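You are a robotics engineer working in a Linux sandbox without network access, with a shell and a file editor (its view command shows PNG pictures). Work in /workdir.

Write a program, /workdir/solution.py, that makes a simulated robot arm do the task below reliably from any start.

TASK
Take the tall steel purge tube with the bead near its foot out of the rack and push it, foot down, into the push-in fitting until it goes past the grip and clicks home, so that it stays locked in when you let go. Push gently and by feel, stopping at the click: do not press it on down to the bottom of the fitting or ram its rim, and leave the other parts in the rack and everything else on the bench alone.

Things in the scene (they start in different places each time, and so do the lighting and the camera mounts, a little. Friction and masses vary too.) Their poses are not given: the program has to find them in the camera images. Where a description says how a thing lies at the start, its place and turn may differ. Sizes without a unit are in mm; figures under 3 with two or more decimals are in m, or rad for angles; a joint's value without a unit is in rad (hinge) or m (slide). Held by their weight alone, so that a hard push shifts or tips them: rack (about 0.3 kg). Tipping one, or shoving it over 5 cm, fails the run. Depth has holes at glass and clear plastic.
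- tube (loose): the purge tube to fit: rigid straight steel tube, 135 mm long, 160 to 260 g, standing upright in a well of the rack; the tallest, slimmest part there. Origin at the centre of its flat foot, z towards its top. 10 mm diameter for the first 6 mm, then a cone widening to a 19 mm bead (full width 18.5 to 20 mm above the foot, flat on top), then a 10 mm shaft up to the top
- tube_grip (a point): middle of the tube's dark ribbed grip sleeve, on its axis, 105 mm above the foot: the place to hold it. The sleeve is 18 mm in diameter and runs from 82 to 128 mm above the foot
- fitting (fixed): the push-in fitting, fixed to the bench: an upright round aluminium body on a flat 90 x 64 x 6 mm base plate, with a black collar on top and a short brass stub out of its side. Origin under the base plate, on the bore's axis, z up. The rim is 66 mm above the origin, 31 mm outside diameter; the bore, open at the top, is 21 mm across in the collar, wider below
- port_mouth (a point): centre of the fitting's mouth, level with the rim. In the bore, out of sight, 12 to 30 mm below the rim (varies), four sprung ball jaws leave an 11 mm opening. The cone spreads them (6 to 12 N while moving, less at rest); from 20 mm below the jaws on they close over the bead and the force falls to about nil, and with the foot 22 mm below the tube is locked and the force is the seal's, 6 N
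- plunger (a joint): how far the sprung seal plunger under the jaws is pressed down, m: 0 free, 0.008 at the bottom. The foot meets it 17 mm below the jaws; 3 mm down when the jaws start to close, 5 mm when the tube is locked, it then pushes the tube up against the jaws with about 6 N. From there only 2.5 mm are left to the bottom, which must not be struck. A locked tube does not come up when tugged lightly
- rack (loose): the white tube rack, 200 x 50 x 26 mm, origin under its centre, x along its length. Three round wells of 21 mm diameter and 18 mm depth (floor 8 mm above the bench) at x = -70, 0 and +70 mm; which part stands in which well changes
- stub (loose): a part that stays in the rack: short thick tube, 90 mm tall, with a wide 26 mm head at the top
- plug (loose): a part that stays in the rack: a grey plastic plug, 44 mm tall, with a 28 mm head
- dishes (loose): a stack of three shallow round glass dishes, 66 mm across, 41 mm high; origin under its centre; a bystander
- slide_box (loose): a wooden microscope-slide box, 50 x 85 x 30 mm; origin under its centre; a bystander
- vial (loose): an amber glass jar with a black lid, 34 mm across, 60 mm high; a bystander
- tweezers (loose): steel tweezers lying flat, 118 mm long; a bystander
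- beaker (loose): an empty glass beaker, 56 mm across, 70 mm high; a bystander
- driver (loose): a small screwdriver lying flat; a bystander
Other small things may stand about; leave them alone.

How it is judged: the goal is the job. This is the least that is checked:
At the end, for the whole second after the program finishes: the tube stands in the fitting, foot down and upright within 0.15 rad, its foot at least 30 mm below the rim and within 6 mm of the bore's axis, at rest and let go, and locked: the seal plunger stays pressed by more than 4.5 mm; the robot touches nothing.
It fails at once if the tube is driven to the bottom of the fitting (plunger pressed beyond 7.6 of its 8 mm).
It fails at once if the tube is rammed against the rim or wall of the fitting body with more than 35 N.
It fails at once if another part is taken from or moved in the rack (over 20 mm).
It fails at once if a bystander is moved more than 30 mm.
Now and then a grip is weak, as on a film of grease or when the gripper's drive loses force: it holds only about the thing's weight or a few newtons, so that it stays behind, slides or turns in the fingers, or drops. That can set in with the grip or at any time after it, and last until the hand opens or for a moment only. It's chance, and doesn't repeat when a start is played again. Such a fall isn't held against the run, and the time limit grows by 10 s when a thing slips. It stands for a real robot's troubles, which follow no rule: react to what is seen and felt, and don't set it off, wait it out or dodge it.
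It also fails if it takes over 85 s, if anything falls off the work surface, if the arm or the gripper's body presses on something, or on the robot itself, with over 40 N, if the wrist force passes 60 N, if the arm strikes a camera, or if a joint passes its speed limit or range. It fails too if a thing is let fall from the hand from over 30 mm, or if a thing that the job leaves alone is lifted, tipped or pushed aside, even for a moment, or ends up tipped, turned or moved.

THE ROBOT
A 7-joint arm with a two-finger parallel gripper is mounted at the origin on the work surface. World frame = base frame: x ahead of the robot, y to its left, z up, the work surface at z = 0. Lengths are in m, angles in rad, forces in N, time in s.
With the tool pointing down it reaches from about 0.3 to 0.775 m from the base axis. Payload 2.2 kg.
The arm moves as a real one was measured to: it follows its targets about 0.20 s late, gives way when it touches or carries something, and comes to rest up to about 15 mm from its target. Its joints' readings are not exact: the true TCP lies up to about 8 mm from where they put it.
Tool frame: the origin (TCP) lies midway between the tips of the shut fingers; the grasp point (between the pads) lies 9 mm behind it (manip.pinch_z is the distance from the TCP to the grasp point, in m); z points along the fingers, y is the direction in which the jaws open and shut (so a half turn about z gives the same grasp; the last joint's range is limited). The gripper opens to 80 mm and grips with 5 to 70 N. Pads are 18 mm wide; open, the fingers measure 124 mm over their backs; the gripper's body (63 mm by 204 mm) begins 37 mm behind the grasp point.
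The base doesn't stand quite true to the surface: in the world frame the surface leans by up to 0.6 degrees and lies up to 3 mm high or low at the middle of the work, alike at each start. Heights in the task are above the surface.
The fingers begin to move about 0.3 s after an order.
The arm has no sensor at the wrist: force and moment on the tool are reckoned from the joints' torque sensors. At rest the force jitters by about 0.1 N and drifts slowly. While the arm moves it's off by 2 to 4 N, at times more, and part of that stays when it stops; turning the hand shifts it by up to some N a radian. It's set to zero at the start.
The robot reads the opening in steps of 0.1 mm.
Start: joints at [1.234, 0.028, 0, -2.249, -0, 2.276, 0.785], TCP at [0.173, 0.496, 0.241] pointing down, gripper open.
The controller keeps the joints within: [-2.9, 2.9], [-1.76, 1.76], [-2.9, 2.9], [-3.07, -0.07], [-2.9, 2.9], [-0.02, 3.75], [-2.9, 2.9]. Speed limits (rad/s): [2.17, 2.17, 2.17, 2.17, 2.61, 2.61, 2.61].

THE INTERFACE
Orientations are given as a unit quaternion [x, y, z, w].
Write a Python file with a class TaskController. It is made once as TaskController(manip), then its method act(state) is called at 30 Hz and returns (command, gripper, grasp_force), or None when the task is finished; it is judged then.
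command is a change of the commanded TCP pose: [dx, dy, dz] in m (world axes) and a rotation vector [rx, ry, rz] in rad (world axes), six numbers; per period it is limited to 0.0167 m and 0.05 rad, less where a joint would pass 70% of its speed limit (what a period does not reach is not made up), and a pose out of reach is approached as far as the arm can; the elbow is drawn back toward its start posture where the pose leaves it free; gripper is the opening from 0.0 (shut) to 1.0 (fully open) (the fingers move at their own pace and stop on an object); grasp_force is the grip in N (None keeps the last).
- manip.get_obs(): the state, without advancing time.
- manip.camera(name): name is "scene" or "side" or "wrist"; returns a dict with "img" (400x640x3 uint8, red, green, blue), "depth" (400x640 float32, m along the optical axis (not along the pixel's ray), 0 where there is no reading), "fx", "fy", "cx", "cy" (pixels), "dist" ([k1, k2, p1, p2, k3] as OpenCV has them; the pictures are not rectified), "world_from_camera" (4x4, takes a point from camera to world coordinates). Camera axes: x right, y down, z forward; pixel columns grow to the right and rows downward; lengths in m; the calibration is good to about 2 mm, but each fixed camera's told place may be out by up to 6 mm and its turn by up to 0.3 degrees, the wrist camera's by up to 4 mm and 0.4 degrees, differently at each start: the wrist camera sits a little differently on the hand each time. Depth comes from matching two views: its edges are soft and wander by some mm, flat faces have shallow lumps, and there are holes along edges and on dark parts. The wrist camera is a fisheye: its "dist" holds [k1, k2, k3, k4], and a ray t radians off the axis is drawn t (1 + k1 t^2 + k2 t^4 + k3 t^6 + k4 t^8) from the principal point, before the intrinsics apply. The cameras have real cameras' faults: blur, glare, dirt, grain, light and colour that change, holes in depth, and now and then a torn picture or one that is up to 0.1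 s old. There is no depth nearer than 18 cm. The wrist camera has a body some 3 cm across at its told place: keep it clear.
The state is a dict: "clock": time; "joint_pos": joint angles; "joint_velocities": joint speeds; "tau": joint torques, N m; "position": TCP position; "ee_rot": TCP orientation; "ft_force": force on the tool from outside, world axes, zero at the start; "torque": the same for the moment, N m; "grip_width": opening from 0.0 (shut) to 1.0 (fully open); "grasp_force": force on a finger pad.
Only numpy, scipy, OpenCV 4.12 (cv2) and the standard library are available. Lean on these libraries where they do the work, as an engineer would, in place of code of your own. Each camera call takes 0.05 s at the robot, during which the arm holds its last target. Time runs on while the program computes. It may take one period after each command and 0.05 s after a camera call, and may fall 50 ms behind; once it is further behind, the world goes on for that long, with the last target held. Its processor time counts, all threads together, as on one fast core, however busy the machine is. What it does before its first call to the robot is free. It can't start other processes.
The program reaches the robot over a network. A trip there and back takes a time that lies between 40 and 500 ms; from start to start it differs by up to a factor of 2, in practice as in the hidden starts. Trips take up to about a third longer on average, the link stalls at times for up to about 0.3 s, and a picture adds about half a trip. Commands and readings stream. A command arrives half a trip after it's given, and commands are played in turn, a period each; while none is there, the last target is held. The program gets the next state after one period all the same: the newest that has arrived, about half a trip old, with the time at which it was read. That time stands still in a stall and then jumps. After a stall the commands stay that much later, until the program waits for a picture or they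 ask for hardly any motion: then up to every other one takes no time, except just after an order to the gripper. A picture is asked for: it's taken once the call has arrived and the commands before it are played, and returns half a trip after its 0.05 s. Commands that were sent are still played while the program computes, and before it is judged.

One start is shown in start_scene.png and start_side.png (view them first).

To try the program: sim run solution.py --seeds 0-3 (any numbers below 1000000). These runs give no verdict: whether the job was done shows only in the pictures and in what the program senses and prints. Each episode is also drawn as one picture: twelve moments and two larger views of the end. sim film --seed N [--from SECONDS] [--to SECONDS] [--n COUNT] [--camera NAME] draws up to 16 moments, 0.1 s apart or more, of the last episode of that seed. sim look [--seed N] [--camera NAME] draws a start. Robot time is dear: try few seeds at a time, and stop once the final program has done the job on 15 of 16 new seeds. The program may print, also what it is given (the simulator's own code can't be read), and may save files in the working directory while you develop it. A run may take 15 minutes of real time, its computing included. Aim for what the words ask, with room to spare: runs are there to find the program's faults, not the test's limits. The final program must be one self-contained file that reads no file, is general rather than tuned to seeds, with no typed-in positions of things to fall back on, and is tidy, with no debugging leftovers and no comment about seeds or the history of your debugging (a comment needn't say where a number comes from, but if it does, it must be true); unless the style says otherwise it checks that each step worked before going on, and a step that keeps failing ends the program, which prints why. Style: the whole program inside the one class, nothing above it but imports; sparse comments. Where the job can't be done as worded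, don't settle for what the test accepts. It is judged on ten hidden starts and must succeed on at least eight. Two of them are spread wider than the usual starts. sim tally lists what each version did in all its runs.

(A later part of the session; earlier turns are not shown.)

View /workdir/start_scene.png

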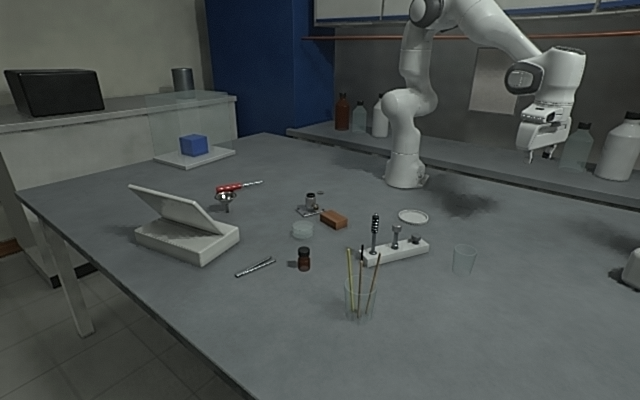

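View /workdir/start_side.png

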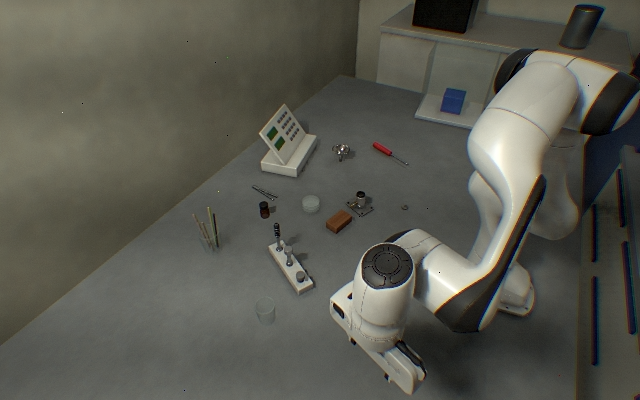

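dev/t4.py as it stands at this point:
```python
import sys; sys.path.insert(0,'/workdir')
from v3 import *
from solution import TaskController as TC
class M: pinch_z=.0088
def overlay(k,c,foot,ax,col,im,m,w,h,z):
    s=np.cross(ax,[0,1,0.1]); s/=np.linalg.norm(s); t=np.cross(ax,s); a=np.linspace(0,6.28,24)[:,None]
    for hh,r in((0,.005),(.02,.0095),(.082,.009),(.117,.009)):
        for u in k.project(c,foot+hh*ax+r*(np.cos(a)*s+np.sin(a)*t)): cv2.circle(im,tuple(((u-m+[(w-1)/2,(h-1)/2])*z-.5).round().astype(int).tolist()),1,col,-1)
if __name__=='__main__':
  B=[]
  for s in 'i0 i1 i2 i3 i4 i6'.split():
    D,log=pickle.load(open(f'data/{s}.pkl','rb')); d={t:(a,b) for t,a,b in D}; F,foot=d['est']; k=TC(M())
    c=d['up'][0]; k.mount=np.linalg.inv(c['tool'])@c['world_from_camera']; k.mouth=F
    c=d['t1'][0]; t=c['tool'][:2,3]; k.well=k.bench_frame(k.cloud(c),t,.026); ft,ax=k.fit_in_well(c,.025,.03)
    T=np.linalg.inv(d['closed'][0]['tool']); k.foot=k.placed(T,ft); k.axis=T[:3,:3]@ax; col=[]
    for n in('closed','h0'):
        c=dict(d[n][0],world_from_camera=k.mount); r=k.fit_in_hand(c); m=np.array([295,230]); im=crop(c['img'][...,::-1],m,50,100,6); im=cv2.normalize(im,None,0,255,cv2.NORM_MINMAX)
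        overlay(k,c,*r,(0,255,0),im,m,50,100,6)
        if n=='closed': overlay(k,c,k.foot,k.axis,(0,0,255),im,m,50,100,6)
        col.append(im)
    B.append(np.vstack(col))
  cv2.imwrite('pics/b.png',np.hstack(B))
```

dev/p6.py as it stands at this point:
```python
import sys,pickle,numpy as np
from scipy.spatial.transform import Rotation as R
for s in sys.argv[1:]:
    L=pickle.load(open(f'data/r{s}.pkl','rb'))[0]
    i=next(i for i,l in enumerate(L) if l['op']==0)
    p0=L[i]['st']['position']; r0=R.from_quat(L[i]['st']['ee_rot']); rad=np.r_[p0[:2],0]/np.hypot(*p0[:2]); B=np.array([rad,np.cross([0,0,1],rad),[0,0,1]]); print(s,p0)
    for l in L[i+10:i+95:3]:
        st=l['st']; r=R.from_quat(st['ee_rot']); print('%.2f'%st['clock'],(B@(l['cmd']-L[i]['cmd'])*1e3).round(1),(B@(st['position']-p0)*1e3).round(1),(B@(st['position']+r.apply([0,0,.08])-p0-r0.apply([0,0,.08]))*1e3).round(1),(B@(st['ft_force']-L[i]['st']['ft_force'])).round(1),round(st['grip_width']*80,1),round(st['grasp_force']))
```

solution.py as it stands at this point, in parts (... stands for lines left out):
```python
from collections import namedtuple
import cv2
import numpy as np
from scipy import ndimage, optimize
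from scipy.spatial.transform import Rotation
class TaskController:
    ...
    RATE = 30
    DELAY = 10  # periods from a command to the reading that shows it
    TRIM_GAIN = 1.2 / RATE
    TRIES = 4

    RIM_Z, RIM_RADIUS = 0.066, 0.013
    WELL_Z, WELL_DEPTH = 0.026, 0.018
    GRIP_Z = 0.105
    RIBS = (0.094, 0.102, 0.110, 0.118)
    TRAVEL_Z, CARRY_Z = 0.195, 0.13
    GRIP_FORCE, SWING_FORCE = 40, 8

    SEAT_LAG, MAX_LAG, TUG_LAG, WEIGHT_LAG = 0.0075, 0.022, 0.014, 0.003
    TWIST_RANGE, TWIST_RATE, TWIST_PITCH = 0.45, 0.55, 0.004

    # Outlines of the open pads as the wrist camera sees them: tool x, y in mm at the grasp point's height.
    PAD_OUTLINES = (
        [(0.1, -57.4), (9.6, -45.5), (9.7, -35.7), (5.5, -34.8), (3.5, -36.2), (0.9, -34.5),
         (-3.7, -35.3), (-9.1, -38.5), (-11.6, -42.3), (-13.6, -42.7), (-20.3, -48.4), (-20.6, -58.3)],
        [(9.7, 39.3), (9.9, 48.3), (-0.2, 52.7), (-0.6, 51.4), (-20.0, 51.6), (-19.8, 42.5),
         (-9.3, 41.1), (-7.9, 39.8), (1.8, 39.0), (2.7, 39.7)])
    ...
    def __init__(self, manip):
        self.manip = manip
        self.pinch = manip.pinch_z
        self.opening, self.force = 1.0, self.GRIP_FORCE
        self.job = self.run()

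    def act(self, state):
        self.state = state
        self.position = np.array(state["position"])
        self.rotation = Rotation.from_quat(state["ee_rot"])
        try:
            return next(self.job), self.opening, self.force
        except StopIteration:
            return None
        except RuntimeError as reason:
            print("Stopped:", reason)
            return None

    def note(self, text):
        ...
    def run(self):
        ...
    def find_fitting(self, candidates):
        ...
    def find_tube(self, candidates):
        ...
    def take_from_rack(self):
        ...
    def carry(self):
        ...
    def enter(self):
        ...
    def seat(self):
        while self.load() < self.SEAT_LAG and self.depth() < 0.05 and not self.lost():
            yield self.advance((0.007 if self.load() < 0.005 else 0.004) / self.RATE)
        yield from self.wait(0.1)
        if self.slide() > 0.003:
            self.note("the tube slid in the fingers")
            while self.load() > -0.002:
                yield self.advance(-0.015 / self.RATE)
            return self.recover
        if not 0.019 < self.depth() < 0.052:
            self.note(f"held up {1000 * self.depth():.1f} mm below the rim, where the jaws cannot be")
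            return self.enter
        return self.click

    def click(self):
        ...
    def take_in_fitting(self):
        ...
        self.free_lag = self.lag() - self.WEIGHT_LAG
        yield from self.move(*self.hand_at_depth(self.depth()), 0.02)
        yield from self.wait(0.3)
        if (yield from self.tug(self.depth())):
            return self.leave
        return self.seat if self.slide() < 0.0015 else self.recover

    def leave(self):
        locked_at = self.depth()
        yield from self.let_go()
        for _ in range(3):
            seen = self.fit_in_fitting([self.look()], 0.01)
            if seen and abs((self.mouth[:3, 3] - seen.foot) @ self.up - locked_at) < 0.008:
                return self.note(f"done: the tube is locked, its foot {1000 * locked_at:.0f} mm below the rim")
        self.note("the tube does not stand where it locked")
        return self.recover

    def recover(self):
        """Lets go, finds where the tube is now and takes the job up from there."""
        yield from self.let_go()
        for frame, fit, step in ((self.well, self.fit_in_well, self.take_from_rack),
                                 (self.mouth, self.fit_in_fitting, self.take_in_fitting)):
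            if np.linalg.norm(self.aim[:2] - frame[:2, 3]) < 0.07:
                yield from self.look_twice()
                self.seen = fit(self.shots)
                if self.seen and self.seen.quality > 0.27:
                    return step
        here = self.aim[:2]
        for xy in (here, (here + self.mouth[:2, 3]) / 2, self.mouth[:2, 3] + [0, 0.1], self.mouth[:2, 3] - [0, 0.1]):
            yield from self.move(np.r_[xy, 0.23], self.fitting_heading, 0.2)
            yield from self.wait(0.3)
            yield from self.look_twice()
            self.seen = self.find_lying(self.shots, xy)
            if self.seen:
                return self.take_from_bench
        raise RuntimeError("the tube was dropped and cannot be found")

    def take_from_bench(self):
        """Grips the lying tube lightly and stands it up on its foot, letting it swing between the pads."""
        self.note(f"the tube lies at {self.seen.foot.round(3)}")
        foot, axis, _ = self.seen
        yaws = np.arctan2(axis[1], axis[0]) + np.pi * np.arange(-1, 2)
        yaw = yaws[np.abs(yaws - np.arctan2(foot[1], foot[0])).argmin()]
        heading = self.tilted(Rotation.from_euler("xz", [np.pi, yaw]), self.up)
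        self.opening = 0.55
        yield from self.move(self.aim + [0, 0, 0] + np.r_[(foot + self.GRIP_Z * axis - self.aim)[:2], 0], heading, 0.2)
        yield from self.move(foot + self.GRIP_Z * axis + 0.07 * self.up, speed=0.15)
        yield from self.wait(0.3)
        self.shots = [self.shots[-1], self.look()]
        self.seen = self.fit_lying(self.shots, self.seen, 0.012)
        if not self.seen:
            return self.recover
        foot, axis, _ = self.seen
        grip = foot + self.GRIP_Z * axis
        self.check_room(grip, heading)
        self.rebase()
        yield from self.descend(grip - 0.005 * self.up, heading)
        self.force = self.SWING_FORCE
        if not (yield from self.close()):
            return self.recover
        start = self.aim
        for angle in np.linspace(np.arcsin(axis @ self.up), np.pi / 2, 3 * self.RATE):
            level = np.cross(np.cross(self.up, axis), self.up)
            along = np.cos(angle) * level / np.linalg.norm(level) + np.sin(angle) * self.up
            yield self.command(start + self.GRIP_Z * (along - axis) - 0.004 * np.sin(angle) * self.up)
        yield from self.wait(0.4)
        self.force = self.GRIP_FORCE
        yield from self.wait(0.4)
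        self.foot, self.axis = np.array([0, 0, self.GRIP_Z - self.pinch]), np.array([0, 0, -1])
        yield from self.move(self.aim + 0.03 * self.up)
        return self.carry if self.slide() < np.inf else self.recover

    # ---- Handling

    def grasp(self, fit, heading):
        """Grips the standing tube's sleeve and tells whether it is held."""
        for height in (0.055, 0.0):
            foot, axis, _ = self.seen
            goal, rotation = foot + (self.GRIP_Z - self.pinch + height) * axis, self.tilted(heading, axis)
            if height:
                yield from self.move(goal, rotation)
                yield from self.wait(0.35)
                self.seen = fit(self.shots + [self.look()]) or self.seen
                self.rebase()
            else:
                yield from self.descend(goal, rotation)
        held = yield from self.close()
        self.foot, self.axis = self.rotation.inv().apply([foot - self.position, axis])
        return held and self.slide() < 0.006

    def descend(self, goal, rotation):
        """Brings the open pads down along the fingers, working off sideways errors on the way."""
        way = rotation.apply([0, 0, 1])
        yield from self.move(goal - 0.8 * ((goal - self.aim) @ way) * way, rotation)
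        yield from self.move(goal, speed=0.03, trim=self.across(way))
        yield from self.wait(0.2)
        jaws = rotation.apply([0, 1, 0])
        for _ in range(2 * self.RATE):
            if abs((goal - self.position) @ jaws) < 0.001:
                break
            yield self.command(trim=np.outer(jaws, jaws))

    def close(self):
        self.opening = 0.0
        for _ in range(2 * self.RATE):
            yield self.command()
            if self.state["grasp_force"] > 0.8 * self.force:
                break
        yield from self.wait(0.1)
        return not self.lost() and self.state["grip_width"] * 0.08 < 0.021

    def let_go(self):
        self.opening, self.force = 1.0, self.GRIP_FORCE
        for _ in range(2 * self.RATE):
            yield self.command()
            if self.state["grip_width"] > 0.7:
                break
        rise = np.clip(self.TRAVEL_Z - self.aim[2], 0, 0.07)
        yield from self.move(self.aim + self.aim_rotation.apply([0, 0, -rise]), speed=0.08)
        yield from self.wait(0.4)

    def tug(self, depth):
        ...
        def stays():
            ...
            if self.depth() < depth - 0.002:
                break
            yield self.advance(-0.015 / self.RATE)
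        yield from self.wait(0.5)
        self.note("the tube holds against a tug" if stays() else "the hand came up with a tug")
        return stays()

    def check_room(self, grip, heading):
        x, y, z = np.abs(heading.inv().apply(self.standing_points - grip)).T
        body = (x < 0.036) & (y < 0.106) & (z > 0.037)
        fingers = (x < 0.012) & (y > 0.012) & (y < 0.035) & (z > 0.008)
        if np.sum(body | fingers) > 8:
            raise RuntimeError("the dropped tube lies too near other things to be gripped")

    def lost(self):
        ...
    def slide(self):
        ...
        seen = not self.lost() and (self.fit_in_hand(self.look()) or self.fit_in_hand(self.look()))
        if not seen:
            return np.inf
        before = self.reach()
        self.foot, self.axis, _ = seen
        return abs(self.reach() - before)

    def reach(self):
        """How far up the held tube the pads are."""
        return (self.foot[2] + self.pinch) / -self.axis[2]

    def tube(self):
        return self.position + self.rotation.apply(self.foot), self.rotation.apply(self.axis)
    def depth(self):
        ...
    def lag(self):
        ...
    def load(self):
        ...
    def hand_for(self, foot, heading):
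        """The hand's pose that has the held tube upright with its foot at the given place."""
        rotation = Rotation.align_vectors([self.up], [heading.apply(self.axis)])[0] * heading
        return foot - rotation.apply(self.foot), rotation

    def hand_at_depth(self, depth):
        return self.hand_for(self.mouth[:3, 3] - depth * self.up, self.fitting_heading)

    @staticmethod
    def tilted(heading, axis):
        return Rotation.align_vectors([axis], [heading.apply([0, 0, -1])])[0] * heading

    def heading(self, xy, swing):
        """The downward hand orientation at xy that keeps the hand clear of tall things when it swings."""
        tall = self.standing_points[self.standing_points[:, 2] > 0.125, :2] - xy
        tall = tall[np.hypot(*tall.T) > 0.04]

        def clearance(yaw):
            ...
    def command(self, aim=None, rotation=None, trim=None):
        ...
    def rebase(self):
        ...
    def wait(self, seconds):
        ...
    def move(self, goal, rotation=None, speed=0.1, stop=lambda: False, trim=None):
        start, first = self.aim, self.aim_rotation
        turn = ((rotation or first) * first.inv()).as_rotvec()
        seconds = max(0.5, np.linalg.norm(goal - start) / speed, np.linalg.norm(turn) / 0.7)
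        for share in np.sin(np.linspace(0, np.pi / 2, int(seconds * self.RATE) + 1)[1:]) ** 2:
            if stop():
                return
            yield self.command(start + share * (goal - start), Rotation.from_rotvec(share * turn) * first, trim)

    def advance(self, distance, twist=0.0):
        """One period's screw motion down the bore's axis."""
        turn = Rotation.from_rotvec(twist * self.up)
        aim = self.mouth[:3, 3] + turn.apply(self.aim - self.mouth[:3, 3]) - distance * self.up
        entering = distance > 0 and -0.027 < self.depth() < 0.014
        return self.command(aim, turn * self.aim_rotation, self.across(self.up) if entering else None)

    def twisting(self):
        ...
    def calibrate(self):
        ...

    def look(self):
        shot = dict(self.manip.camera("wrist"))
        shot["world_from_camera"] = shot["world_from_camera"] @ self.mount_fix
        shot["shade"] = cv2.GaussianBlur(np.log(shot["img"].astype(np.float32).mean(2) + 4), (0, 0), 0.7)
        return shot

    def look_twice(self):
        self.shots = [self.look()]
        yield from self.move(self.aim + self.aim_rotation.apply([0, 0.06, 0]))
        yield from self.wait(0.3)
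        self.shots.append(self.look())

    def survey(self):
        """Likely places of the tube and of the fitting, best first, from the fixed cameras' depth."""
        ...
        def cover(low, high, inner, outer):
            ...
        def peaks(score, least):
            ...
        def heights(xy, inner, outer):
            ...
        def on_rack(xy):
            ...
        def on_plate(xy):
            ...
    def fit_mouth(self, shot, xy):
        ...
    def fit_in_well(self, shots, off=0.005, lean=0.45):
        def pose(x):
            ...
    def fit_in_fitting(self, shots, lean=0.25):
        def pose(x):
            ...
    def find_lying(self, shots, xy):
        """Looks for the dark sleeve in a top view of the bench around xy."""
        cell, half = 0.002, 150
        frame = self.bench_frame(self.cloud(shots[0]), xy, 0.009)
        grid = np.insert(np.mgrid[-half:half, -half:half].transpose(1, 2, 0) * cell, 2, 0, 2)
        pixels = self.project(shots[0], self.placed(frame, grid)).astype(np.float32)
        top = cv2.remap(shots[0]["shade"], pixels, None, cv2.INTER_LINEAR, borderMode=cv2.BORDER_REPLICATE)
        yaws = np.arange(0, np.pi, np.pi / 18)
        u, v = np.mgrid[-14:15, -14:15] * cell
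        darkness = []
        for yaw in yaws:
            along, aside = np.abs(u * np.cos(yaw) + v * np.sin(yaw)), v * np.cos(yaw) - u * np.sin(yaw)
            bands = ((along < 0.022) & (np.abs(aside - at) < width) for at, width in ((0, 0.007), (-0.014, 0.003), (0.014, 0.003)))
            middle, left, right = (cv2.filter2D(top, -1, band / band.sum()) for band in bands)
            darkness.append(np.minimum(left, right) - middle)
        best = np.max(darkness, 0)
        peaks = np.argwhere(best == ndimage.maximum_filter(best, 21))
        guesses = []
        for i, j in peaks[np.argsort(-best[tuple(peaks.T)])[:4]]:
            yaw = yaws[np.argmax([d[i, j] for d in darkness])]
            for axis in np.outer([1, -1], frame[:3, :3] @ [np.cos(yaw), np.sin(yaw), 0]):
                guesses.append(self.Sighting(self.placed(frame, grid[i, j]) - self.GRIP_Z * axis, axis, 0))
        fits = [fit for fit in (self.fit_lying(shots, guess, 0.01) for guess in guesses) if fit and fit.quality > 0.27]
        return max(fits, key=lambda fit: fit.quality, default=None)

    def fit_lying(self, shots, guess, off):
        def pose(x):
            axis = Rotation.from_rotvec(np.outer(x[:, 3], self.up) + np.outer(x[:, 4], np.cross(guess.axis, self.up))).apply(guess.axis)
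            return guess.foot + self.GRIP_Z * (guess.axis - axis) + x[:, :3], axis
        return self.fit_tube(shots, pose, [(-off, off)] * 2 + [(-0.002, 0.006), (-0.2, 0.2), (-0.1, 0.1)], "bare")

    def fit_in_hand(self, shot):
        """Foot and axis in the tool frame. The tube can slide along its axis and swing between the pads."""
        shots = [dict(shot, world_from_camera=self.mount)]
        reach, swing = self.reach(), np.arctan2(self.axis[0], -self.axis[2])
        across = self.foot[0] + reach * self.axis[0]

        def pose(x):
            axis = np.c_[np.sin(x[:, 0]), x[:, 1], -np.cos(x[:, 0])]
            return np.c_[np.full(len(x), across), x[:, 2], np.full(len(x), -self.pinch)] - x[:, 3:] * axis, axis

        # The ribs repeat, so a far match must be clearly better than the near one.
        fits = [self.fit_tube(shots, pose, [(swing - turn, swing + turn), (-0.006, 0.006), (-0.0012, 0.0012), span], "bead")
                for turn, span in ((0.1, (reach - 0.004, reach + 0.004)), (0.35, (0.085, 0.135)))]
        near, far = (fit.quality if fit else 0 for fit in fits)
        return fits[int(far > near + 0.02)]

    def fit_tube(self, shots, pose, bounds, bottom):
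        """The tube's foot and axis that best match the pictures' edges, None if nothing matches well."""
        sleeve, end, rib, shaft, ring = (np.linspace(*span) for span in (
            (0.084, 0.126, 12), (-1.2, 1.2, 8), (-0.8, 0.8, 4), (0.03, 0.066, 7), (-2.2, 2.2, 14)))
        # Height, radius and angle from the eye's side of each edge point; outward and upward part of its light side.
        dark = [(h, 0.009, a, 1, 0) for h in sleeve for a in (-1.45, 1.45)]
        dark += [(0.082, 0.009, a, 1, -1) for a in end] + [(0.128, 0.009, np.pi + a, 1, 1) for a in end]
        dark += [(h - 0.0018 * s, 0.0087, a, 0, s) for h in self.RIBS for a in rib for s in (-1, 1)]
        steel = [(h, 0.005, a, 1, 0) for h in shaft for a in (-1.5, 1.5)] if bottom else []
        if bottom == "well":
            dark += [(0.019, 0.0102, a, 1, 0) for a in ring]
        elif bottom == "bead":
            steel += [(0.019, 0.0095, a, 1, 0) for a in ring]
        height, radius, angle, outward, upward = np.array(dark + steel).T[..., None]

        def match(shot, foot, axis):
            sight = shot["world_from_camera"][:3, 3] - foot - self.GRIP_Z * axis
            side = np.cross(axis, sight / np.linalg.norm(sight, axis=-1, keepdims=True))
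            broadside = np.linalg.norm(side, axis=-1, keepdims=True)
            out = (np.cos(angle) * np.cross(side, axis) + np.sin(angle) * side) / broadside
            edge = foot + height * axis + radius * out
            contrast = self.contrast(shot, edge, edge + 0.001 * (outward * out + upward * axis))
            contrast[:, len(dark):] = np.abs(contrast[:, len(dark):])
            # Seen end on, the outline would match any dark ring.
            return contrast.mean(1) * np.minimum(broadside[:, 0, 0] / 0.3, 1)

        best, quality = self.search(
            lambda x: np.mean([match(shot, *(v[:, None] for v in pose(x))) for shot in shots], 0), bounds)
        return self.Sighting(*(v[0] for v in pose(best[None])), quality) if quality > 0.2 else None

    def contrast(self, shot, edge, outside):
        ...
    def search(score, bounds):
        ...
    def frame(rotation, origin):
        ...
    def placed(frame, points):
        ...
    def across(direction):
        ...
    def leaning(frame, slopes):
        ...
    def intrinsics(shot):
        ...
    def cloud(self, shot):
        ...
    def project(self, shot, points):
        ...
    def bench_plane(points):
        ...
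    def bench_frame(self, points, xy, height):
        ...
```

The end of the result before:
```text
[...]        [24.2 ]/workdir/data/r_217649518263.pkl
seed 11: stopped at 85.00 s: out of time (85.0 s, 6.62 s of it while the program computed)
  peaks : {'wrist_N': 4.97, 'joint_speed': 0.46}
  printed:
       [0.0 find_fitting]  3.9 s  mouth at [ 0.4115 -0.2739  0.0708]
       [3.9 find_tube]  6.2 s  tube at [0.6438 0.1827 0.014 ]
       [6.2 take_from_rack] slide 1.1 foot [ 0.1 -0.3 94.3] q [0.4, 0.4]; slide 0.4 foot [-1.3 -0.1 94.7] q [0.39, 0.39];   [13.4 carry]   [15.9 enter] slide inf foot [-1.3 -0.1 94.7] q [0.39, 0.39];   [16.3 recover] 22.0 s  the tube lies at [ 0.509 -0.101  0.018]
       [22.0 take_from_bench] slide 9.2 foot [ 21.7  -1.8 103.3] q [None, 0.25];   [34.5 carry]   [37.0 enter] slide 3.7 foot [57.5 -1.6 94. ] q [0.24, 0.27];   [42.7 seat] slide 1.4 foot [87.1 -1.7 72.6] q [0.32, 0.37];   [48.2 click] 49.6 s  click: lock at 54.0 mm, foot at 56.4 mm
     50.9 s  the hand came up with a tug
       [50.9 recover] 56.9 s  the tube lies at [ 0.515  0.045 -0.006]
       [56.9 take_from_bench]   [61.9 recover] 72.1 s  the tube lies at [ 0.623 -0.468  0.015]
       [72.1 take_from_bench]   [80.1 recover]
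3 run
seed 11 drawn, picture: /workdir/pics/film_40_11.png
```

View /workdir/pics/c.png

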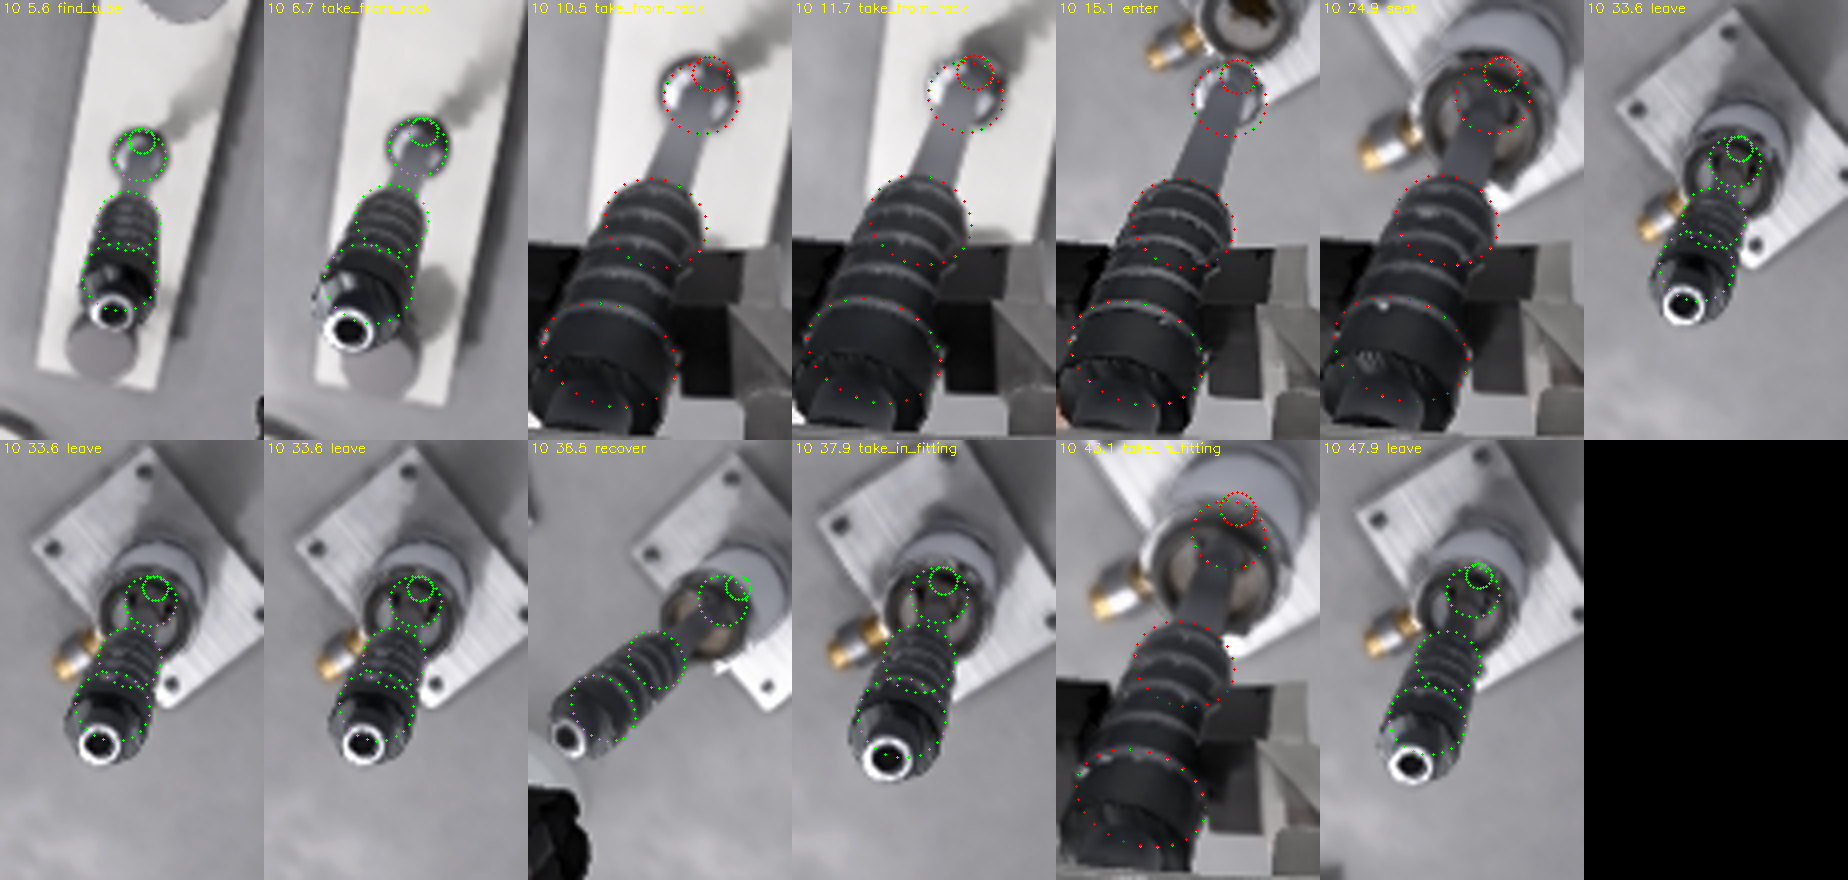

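```bash
cd /workdir; sim film --seed 8 --from 15 --to 43 --n 16 --camera wrist; sim film --seed 11 --from 26 --to 38 --n 16 --camera scene;  sim film --seed 9 --from 13 --to 25 --n 8 --camera wrist
```

```text
picture: /workdir/pics/part_0_8.png
picture: /workdir/pics/part_1_11.png
picture: /workdir/pics/part_2_9.png
```

View /workdir/pics/part_0_8.png

View /workdir/pics/part_1_11.png

View /workdir/pics/part_2_9.png

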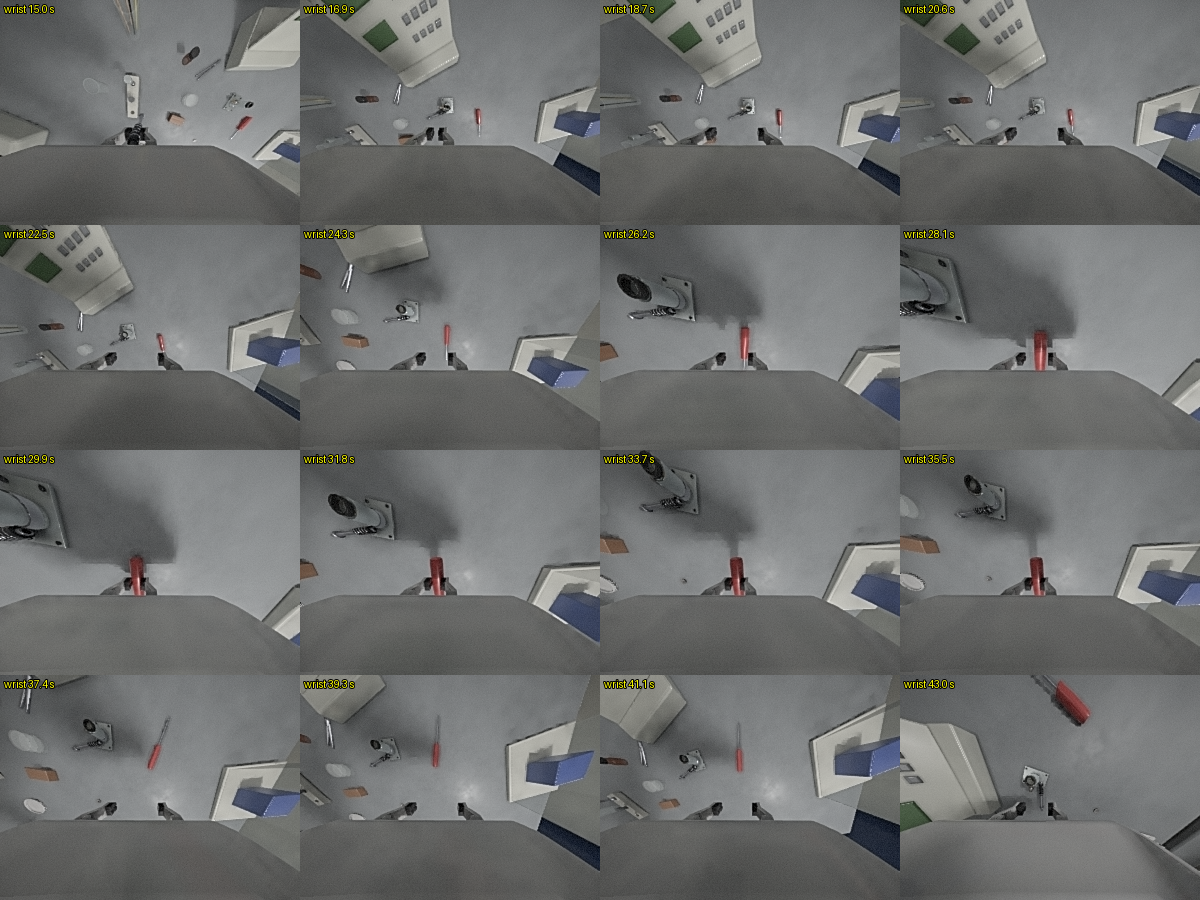

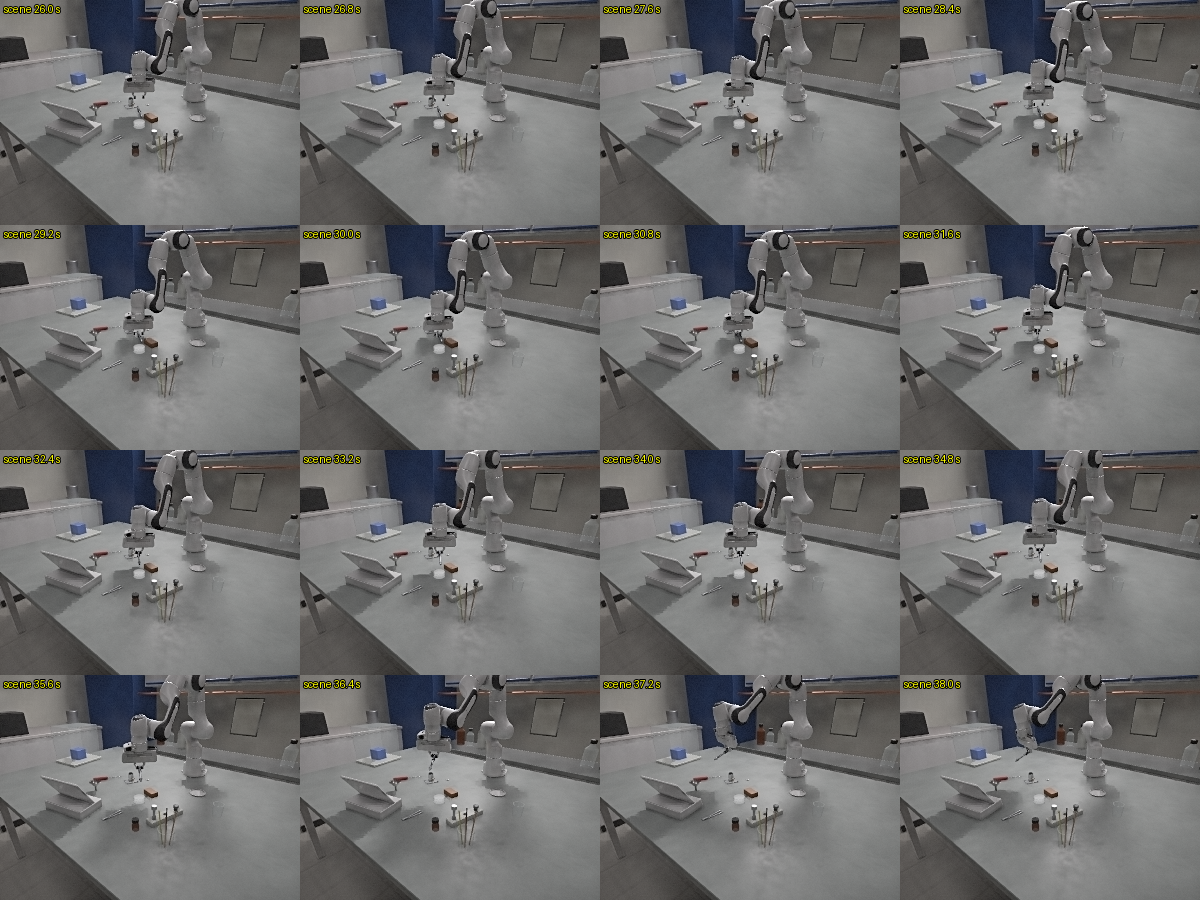

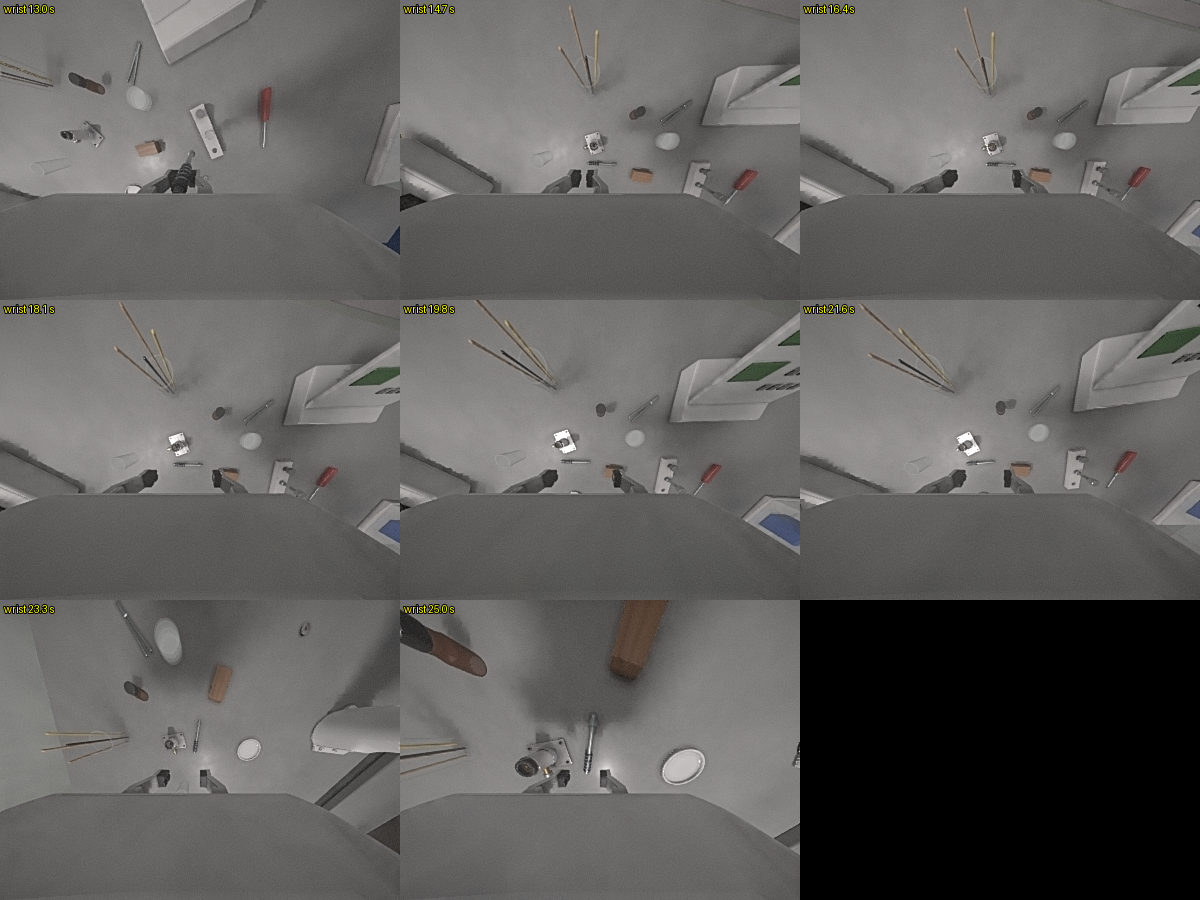

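```bash
cd /workdir; sim film --seed 11 --from 28.5 --to 36 --n 12 --camera wrist; sim film --seed 11 --from 29.5 --to 35 --n 4 --camera side
```

View /workdir/pics/part_3_11.png

```text
picture: /workdir/pics/part_3_11.png
picture: /workdir/pics/part_4_11.png
```

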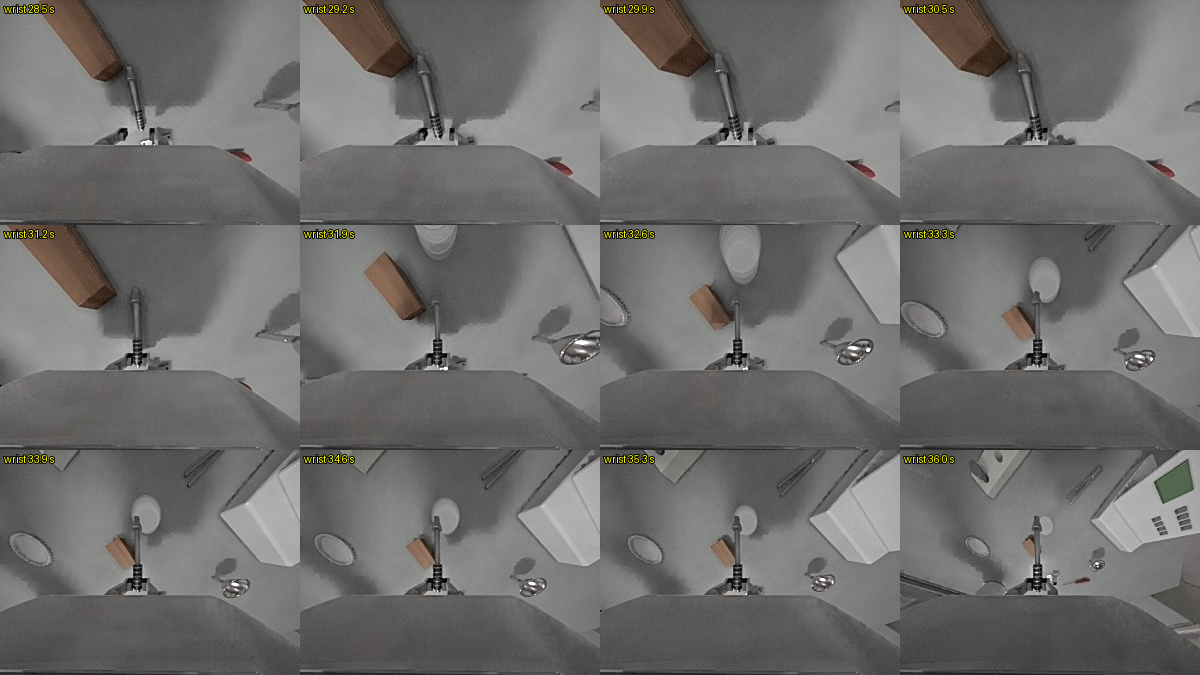

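```bash
cd /workdir; python3 - <<'E'
s=open('solution.py').read()
def rep(a,b):
    global s
    assert s.count(a)==1,(s.count(a),a); s=s.replace(a,b)
a=s.index("    def leave(");b=s.index("    # ---- Handling")
s=s[:a]+'''    def leave(self):
        locked_at = self.depth()
        yield from self.let_go()
        yield from self.look_twice()
        seen = self.fit_in_fitting(self.shots, 0.03)
        if seen and abs((self.mouth[:3, 3] - seen.foot) @ self.up - locked_at) < 0.007:
            return self.note(f"done: the tube is locked, its foot {1000 * locked_at:.0f} mm below the rim")
        self.note("the tube does not stand where it locked")
        return self.recover

    def recover(self):
        """Lets go, finds where the tube is now and takes the job up from there."""
        here = self.position[:2]
        yield from self.let_go()
        for frame, heading, fit, step in ((self.well, self.rack_heading, self.fit_in_well, self.take_from_rack),
                                          (self.mouth, self.fitting_heading, self.fit_in_fitting, self.take_in_fitting)):
            if np.linalg.norm(here - frame[:2, 3]) < 0.05:
                yield from self.move(np.r_[frame[:2, 3], self.TRAVEL_Z], heading, 0.15)
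                yield from self.look_twice()
                self.seen = fit(self.shots)
                if self.seen and self.seen.quality > self.SURE:
                    return step
        middle = (self.well[:2, 3] + self.mouth[:2, 3]) / 2
        for xy in (here, middle, 0.7 * here, 1.7 * here - 0.7 * middle):
            xy = xy * np.clip(np.hypot(*xy), 0.38, 0.68) / np.hypot(*xy)
            yield from self.move(np.r_[self.aim[:2], 0.23], speed=0.2)
            yield from self.move(np.r_[xy, 0.23], self.fitting_heading, 0.25)
            yield from self.look_twice()
            self.seen = self.find_lying(self.shots, xy)
            if self.seen:
                return self.take_from_bench
        raise RuntimeError("the tube was dropped and cannot be found")

    def take_from_bench(self):
        """Grips the lying tube aslant, so that it stands upright with the hand slanting the other way."""
        self.note(f"the tube lies at {self.seen.foot.round(3)}")
        goal, yaw, rotation = self.slanted_grip()
        yield from self.turn_above(goal - 0.07 * rotation.apply([0, 0, 1]), yaw)
        self.opening = 0.55
        yield from self.move(goal - 0.07 * rotation.apply([0, 0, 1]), rotation, 0.15)
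        yield from self.wait(0.35)
        self.seen = self.fit_lying(self.shots + [self.look()], self.seen, 0.005)
        if not self.seen or self.seen.quality < self.SURE:
            return self.recover
        goal, yaw, rotation = self.slanted_grip()
        self.rebase()
        yield from self.descend(goal, rotation)
        if not (yield from self.close()):
            return self.recover
        yield from self.move(self.aim + 0.025 * self.up, speed=0.06)
        yield from self.wait(0.2)
        if self.slide() > 0.01:
            yield from self.move(goal, speed=0.06)
            return self.recover
        yield from self.move(np.r_[self.aim[:2], 0.24], speed=0.2, stop=self.lost)
        sideways = np.arctan2(self.mouth[1, 3], self.mouth[0, 3]) + np.pi / 2
        self.carry_heading = Rotation.from_euler("xz", [np.pi, sideways])
        yield from self.turn_above(self.aim, sideways)
        return self.carry

'''+s[b:]
a=s.index("    def check_room(");b=s.index("    def reach(")
s=s[:a]+'''    def slanted_grip(self):
        """Place, yaw and orientation of the hand on the lying tube, fingers and camera towards its foot."""
        foot, axis, _ = self.seen
        radial = np.arctan2(foot[1], foot[0])
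        yaw = radial + (np.arctan2(-axis[1], -axis[0]) - radial + 0.75 * np.pi) % (2 * np.pi) - 0.75 * np.pi
        rotation = self.tilted(Rotation.from_euler("xyz", [np.pi, -self.SLANT, yaw]), self.up, [0, 0, 1])
        goal = foot + self.GRIP_Z * axis + 0.005 * self.up + rotation.apply([0, 0, self.pinch])
        things = self.standing_points[np.linalg.norm(self.standing_points[:, :2] - self.well[:2, 3], axis=1) > 0.02]
        x, y, z = np.abs(rotation.inv().apply(things[rotation.inv().apply(things - goal)[:, 2] < 0] - goal)).T
        if np.sum((x < 0.036) & (y < 0.106) & (z > 0.042) | (x < 0.013) & (y < 0.04)) > 8:
            raise RuntimeError("the dropped tube lies too near other things to be gripped")
        if not 0.32 < np.hypot(*(goal - 0.21 * rotation.apply([0, 0, 1]))[:2]) < 0.78 or abs(yaw - radial - np.pi / 4) > 2.8:
            raise RuntimeError("the dropped tube lies out of the hand's reach")
        return goal, yaw, rotation

    def lost(self):
        return self.state["grip_width"] * self.FULL_WIDTH < 0.007

    def slide(self):
        """Measures the tube in the hand anew: how far it has slid since the last time, inf if it is gone."""
        before = self.reach()
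        seen = not self.lost() and (self.fit_in_hand(self.look()) or self.fit_in_hand(self.look()))
        if seen:
            self.foot, self.axis, _ = seen
        return np.inf if self.lost() else abs(self.reach() - before)

'''+s[b:]
rep('''        held = yield from self.close()
        self.foot, self.axis = self.rotation.inv().apply([foot - self.position, axis])
        return held and self.slide() < 0.006
''','''        self.carry_heading = self.fitting_heading
        return (yield from self.close()) and self.slide() < 0.006
''')
a=s.index("    def grasp(");b=s.index("        self.carry_heading = self.fitting_heading")
s=s[:a]+'''    def grasp(self, fit, heading):
        """Grips the standing tube's sleeve and tells whether it is held."""
        def hand(height):
            foot, axis, _ = self.seen
            return foot + (self.GRIP_Z - self.pinch + height) * axis, self.tilted(heading, axis, [0, 0, -1])
        yield from self.move(*hand(0.055))
        yield from self.wait(0.35)
        self.seen = fit(self.shots + [self.look()]) or self.seen
        self.rebase()
        yield from self.descend(*hand(0))
'''+s[b:]
a=s.index("    def close(");b=s.index("        for _ in range(2 * self.RATE):\n            yield self.command()\n            if self.state[\"grip_width\"] > 0.7")
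s=s[:a]+'''    def close(self):
        """Shuts the fingers and tells whether they stopped on the sleeve."""
        self.opening = 0.0
        for _ in range(2 * self.RATE):
            yield self.command()
            if self.state["grasp_force"] > 0.8 * self.GRIP_FORCE:
                break
        yield from self.wait(0.1)
        self.foot, self.axis = self.rotation.inv().apply([self.seen.foot - self.position, self.seen.axis])
        return 0.014 < self.state["grip_width"] * self.FULL_WIDTH < 0.021

    def let_go(self):
        self.opening = 1.0
'''+s[b:]
rep("self.opening, self.force = 1.0, self.GRIP_FORCE","self.opening = 1.0")
rep("self.opening, self.force\n","self.opening, self.GRIP_FORCE\n")
rep("    GRIP_FORCE, SWING_FORCE = 40, 8\n","    GRIP_FORCE, FULL_WIDTH = 40, 0.08\n    SLANT = np.radians(42)\n    LIKELY, SURE = 0.2, 0.27  # edge contrast of a match\n")
rep("quality > 0.2 else","quality > self.LIKELY else")
rep("fit.quality > 0.27]","fit.quality > self.SURE]")
rep("        yield from self.move(self.aim + self.aim_rotation.apply([0, 0, -rise]), speed=0.08)\n        yield from self.wait(0.4)\n","        yield from self.move(self.aim + self.aim_rotation.apply([0, 0, -rise]), speed=0.08)\n")
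rep("    def look_twice(self):\n","    def look_twice(self):\n        yield from self.wait(0.3)\n")
rep("self.mouth[:3, 3] - depth * self.up, self.fitting_heading)","self.mouth[:3, 3] - depth * self.up, self.carry_heading)")
rep('''        rotation = Rotation.align_vectors([self.up], [heading.apply(self.axis)])[0] * heading
''','''        rotation = self.tilted(heading, self.up, self.axis)
''')
rep('''    def tilted(heading, axis):
        return Rotation.align_vectors([axis], [heading.apply([0, 0, -1])])[0] * heading
''','''    def tilted(heading, direction, own):
        """The heading, tilted the least way so that the hand's own vector points in the direction."""
        return Rotation.align_vectors([direction], [heading.apply(own)])[0] * heading
''')
rep('''self.tilted(Rotation.from_euler("xyz", [np.pi, -self.SLANT, yaw]), self.up, [0, 0, 1])''','''self.tilted(Rotation.from_euler("xz", [np.pi, yaw]), self.up, [np.sin(self.SLANT), 0, -np.cos(self.SLANT)])''')
rep('''        x, y, z = np.abs(rotation.inv().apply(things[rotation.inv().apply(things - goal)[:, 2] < 0] - goal)).T
        if np.sum((x < 0.036) & (y < 0.106) & (z > 0.042) | (x < 0.013) & (y < 0.04)) > 8:''','''        local = rotation.inv().apply(things - goal)
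        x, y, behind = np.abs(local[local[:, 2] < 0]).T
        if np.sum((x < 0.036) & (y < 0.106) & (behind > 0.042) | (x < 0.013) & (y < 0.04)) > 8:''')
rep('''        if self.slide() > 0.003:
            self.note("the tube slid in the fingers")
''','''        if self.slide() > 0.003 or abs(self.axis[0]) > 0.2:
            self.note("the tube sits badly in the fingers and is gripped anew")
''')
rep("    def advance(",'''    def turn_above(self, point, yaw):
        """Turns the hand to a yaw by way of the middle of the last joint's range, high above a point."""
        now = np.arctan2(self.aim[1], self.aim[0]) + np.pi / 4 - self.state["joint_pos"][6]
        start, goal = self.aim, np.r_[point[:2], self.aim[2]]
        x = self.aim_rotation.apply([1, 0, 0])
        turn = yaw - now - np.angle(np.exp(1j * (np.arctan2(x[1], x[0]) - now)))
        first = self.aim_rotation
        for share in self.ramp(max(abs(turn) / 0.9, np.linalg.norm(goal - start) / 0.2)):
            yield self.command(start + share * (goal - start), Rotation.from_euler("z", share * turn) * first)

    def ramp(self, seconds):
        return np.sin(np.linspace(0, np.pi / 2, int(max(seconds, 0.5) * self.RATE) + 1)[1:]) ** 2

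    def advance(''')
rep("by way of the middle of the last joint's range, high above a point","the way that the last joint's range allows, while moving level to above a point")
rep('''        seconds = max(0.5, np.linalg.norm(goal - start) / speed, np.linalg.norm(turn) / 0.7)
        for share in np.sin(np.linspace(0, np.pi / 2, int(seconds * self.RATE) + 1)[1:]) ** 2:
''','''        for share in self.ramp(max(np.linalg.norm(goal - start) / speed, np.linalg.norm(turn) / 0.7)):
''')
rep("(h, 0.009, a, 1, 0) for h in sleeve","(h, 0.0086, a, 1, 0) for h in sleeve")
rep("[(0.082, 0.009, a, 1, -1) for a in end] + [(0.128, 0.009, np.pi + a, 1, 1) for a in end]","[(0.082, 0.0086, a, 1, -1) for a in end] + [(0.128, 0.0086, np.pi + a, 1, 1) for a in end]")
rep("(0.085, 0.135)","(0.085, 0.14)")
rep('''        top = cv2.remap(shots[0]["shade"], pixels, None, cv2.INTER_LINEAR, borderMode=cv2.BORDER_REPLICATE)
''','''        colours = np.log(cv2.remap(shots[0]["img"], pixels, None, cv2.INTER_LINEAR, borderMode=cv2.BORDER_REPLICATE) + 8.0)
        colours -= np.median(colours, (0, 1))
        top, tint = colours.max(2), np.ptp(cv2.blur(colours, (5, 5)), axis=2)
''')
rep("        best = np.max(darkness, 0)\n","        best = np.max(darkness, 0) * (tint < 0.25)\n")
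rep("Looks for the dark sleeve","Looks for the dark, colourless sleeve")
rep('(-0.1, 0.1)], "bare")','(-0.1, 0.1)], "bead")')
rep("(-0.002, 0.006)","(-0.002, 0.006)")
open('solution.py','w').write(s)
E
cat > dev/t5.py <<'E'
from t4 import *
import time
for s in (8,9,10,12,13):
    L,S,E,G=pickle.load(open(f'data/r{s}.pkl','rb')); k=TC(M()); k.mouth=G['mouth']; k.up=k.mouth[:3,2]
    sh=[c for t,tag,c in S if tag=='recover']; lv=[c for t,tag,c in S if tag=='leave']
    for c in lv[:1]:
        r=k.fit_in_fitting([c],.03); print(s,'leave',((k.mouth[:3,3]-r.foot)*1e3).round(1),r.quality,max(l['depth'] for l in L if l['tag']=='click'))
    for i in range(0,len(sh),2):
        r=k.fit_in_fitting(sh[i:i+2]); print(s,i,'fitting',r and (((k.mouth[:3,3]-r.foot)*1e3).round(1),r.axis.round(3),round(r.quality,2)))
        k.SURE=.2; t=time.time(); r=k.find_lying(sh[i:i+2],(sh[i]['world_from_camera']@np.linalg.inv(G['mount']))[:2,3]); print('   lying',r,time.time()-t)
E
python3 dev/t5.py
```

```text
8 0 fitting None
   lying Sighting(foot=array([ 0.40344437, -0.47671196,  0.01576493]), axis=array([0.99563927, 0.07640961, 0.05351651]), quality=np.float64(0.34827741980552673)) 3.6829750537872314
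8 2 fitting None
   lying Sighting(foot=array([ 0.41692639, -0.4744753 ,  0.01842446]), axis=array([0.99730524, 0.04704095, 0.05629754]), quality=np.float64(0.32991354167461395)) 5.253984212875366
8 4 fitting None
   lying Sighting(foot=array([ 0.60384087, -0.37636718,  0.0214882 ]), axis=array([-0.16271419,  0.98585119, -0.04026822]), quality=np.float64(0.32552874088287354)) 4.840863466262817
9 0 fitting None
   lying Sighting(foot=array([0.55546298, 0.13176299, 0.02045137]), axis=array([-0.3146763 ,  0.94504848, -0.08866899]), quality=np.float64(0.3600664287805557)) 5.80800724029541
9 2 fitting None
   lying Sighting(foot=array([0.54424642, 0.12739164, 0.01547177]), axis=array([-0.15037577,  0.98734298, -0.05040801]), quality=np.float64(0.3966449797153473)) 4.877479791641235
10 leave [ 0.3 -0.1 48.6] 0.35868212580680847 0.044666184169590846
10 0 fitting (array([ 0.3, -0.6, 48.3]), array([-0.024,  0.015,  1.   ]), np.float64(0.39))
   lying Sighting(foot=array([0.51955328, 0.14088675, 0.00192454]), axis=array([ 0.56398248, -0.82214619,  0.0774559 ]), quality=np.float64(0.23364678770303726)) 5.440006971359253
12 leave [-0.  -2.2 36.6] 0.4478623569011688 0.034653638280331876
13 leave [-2.  -1.8 30.7] 0.44413188099861145 0.03327002886689059
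```

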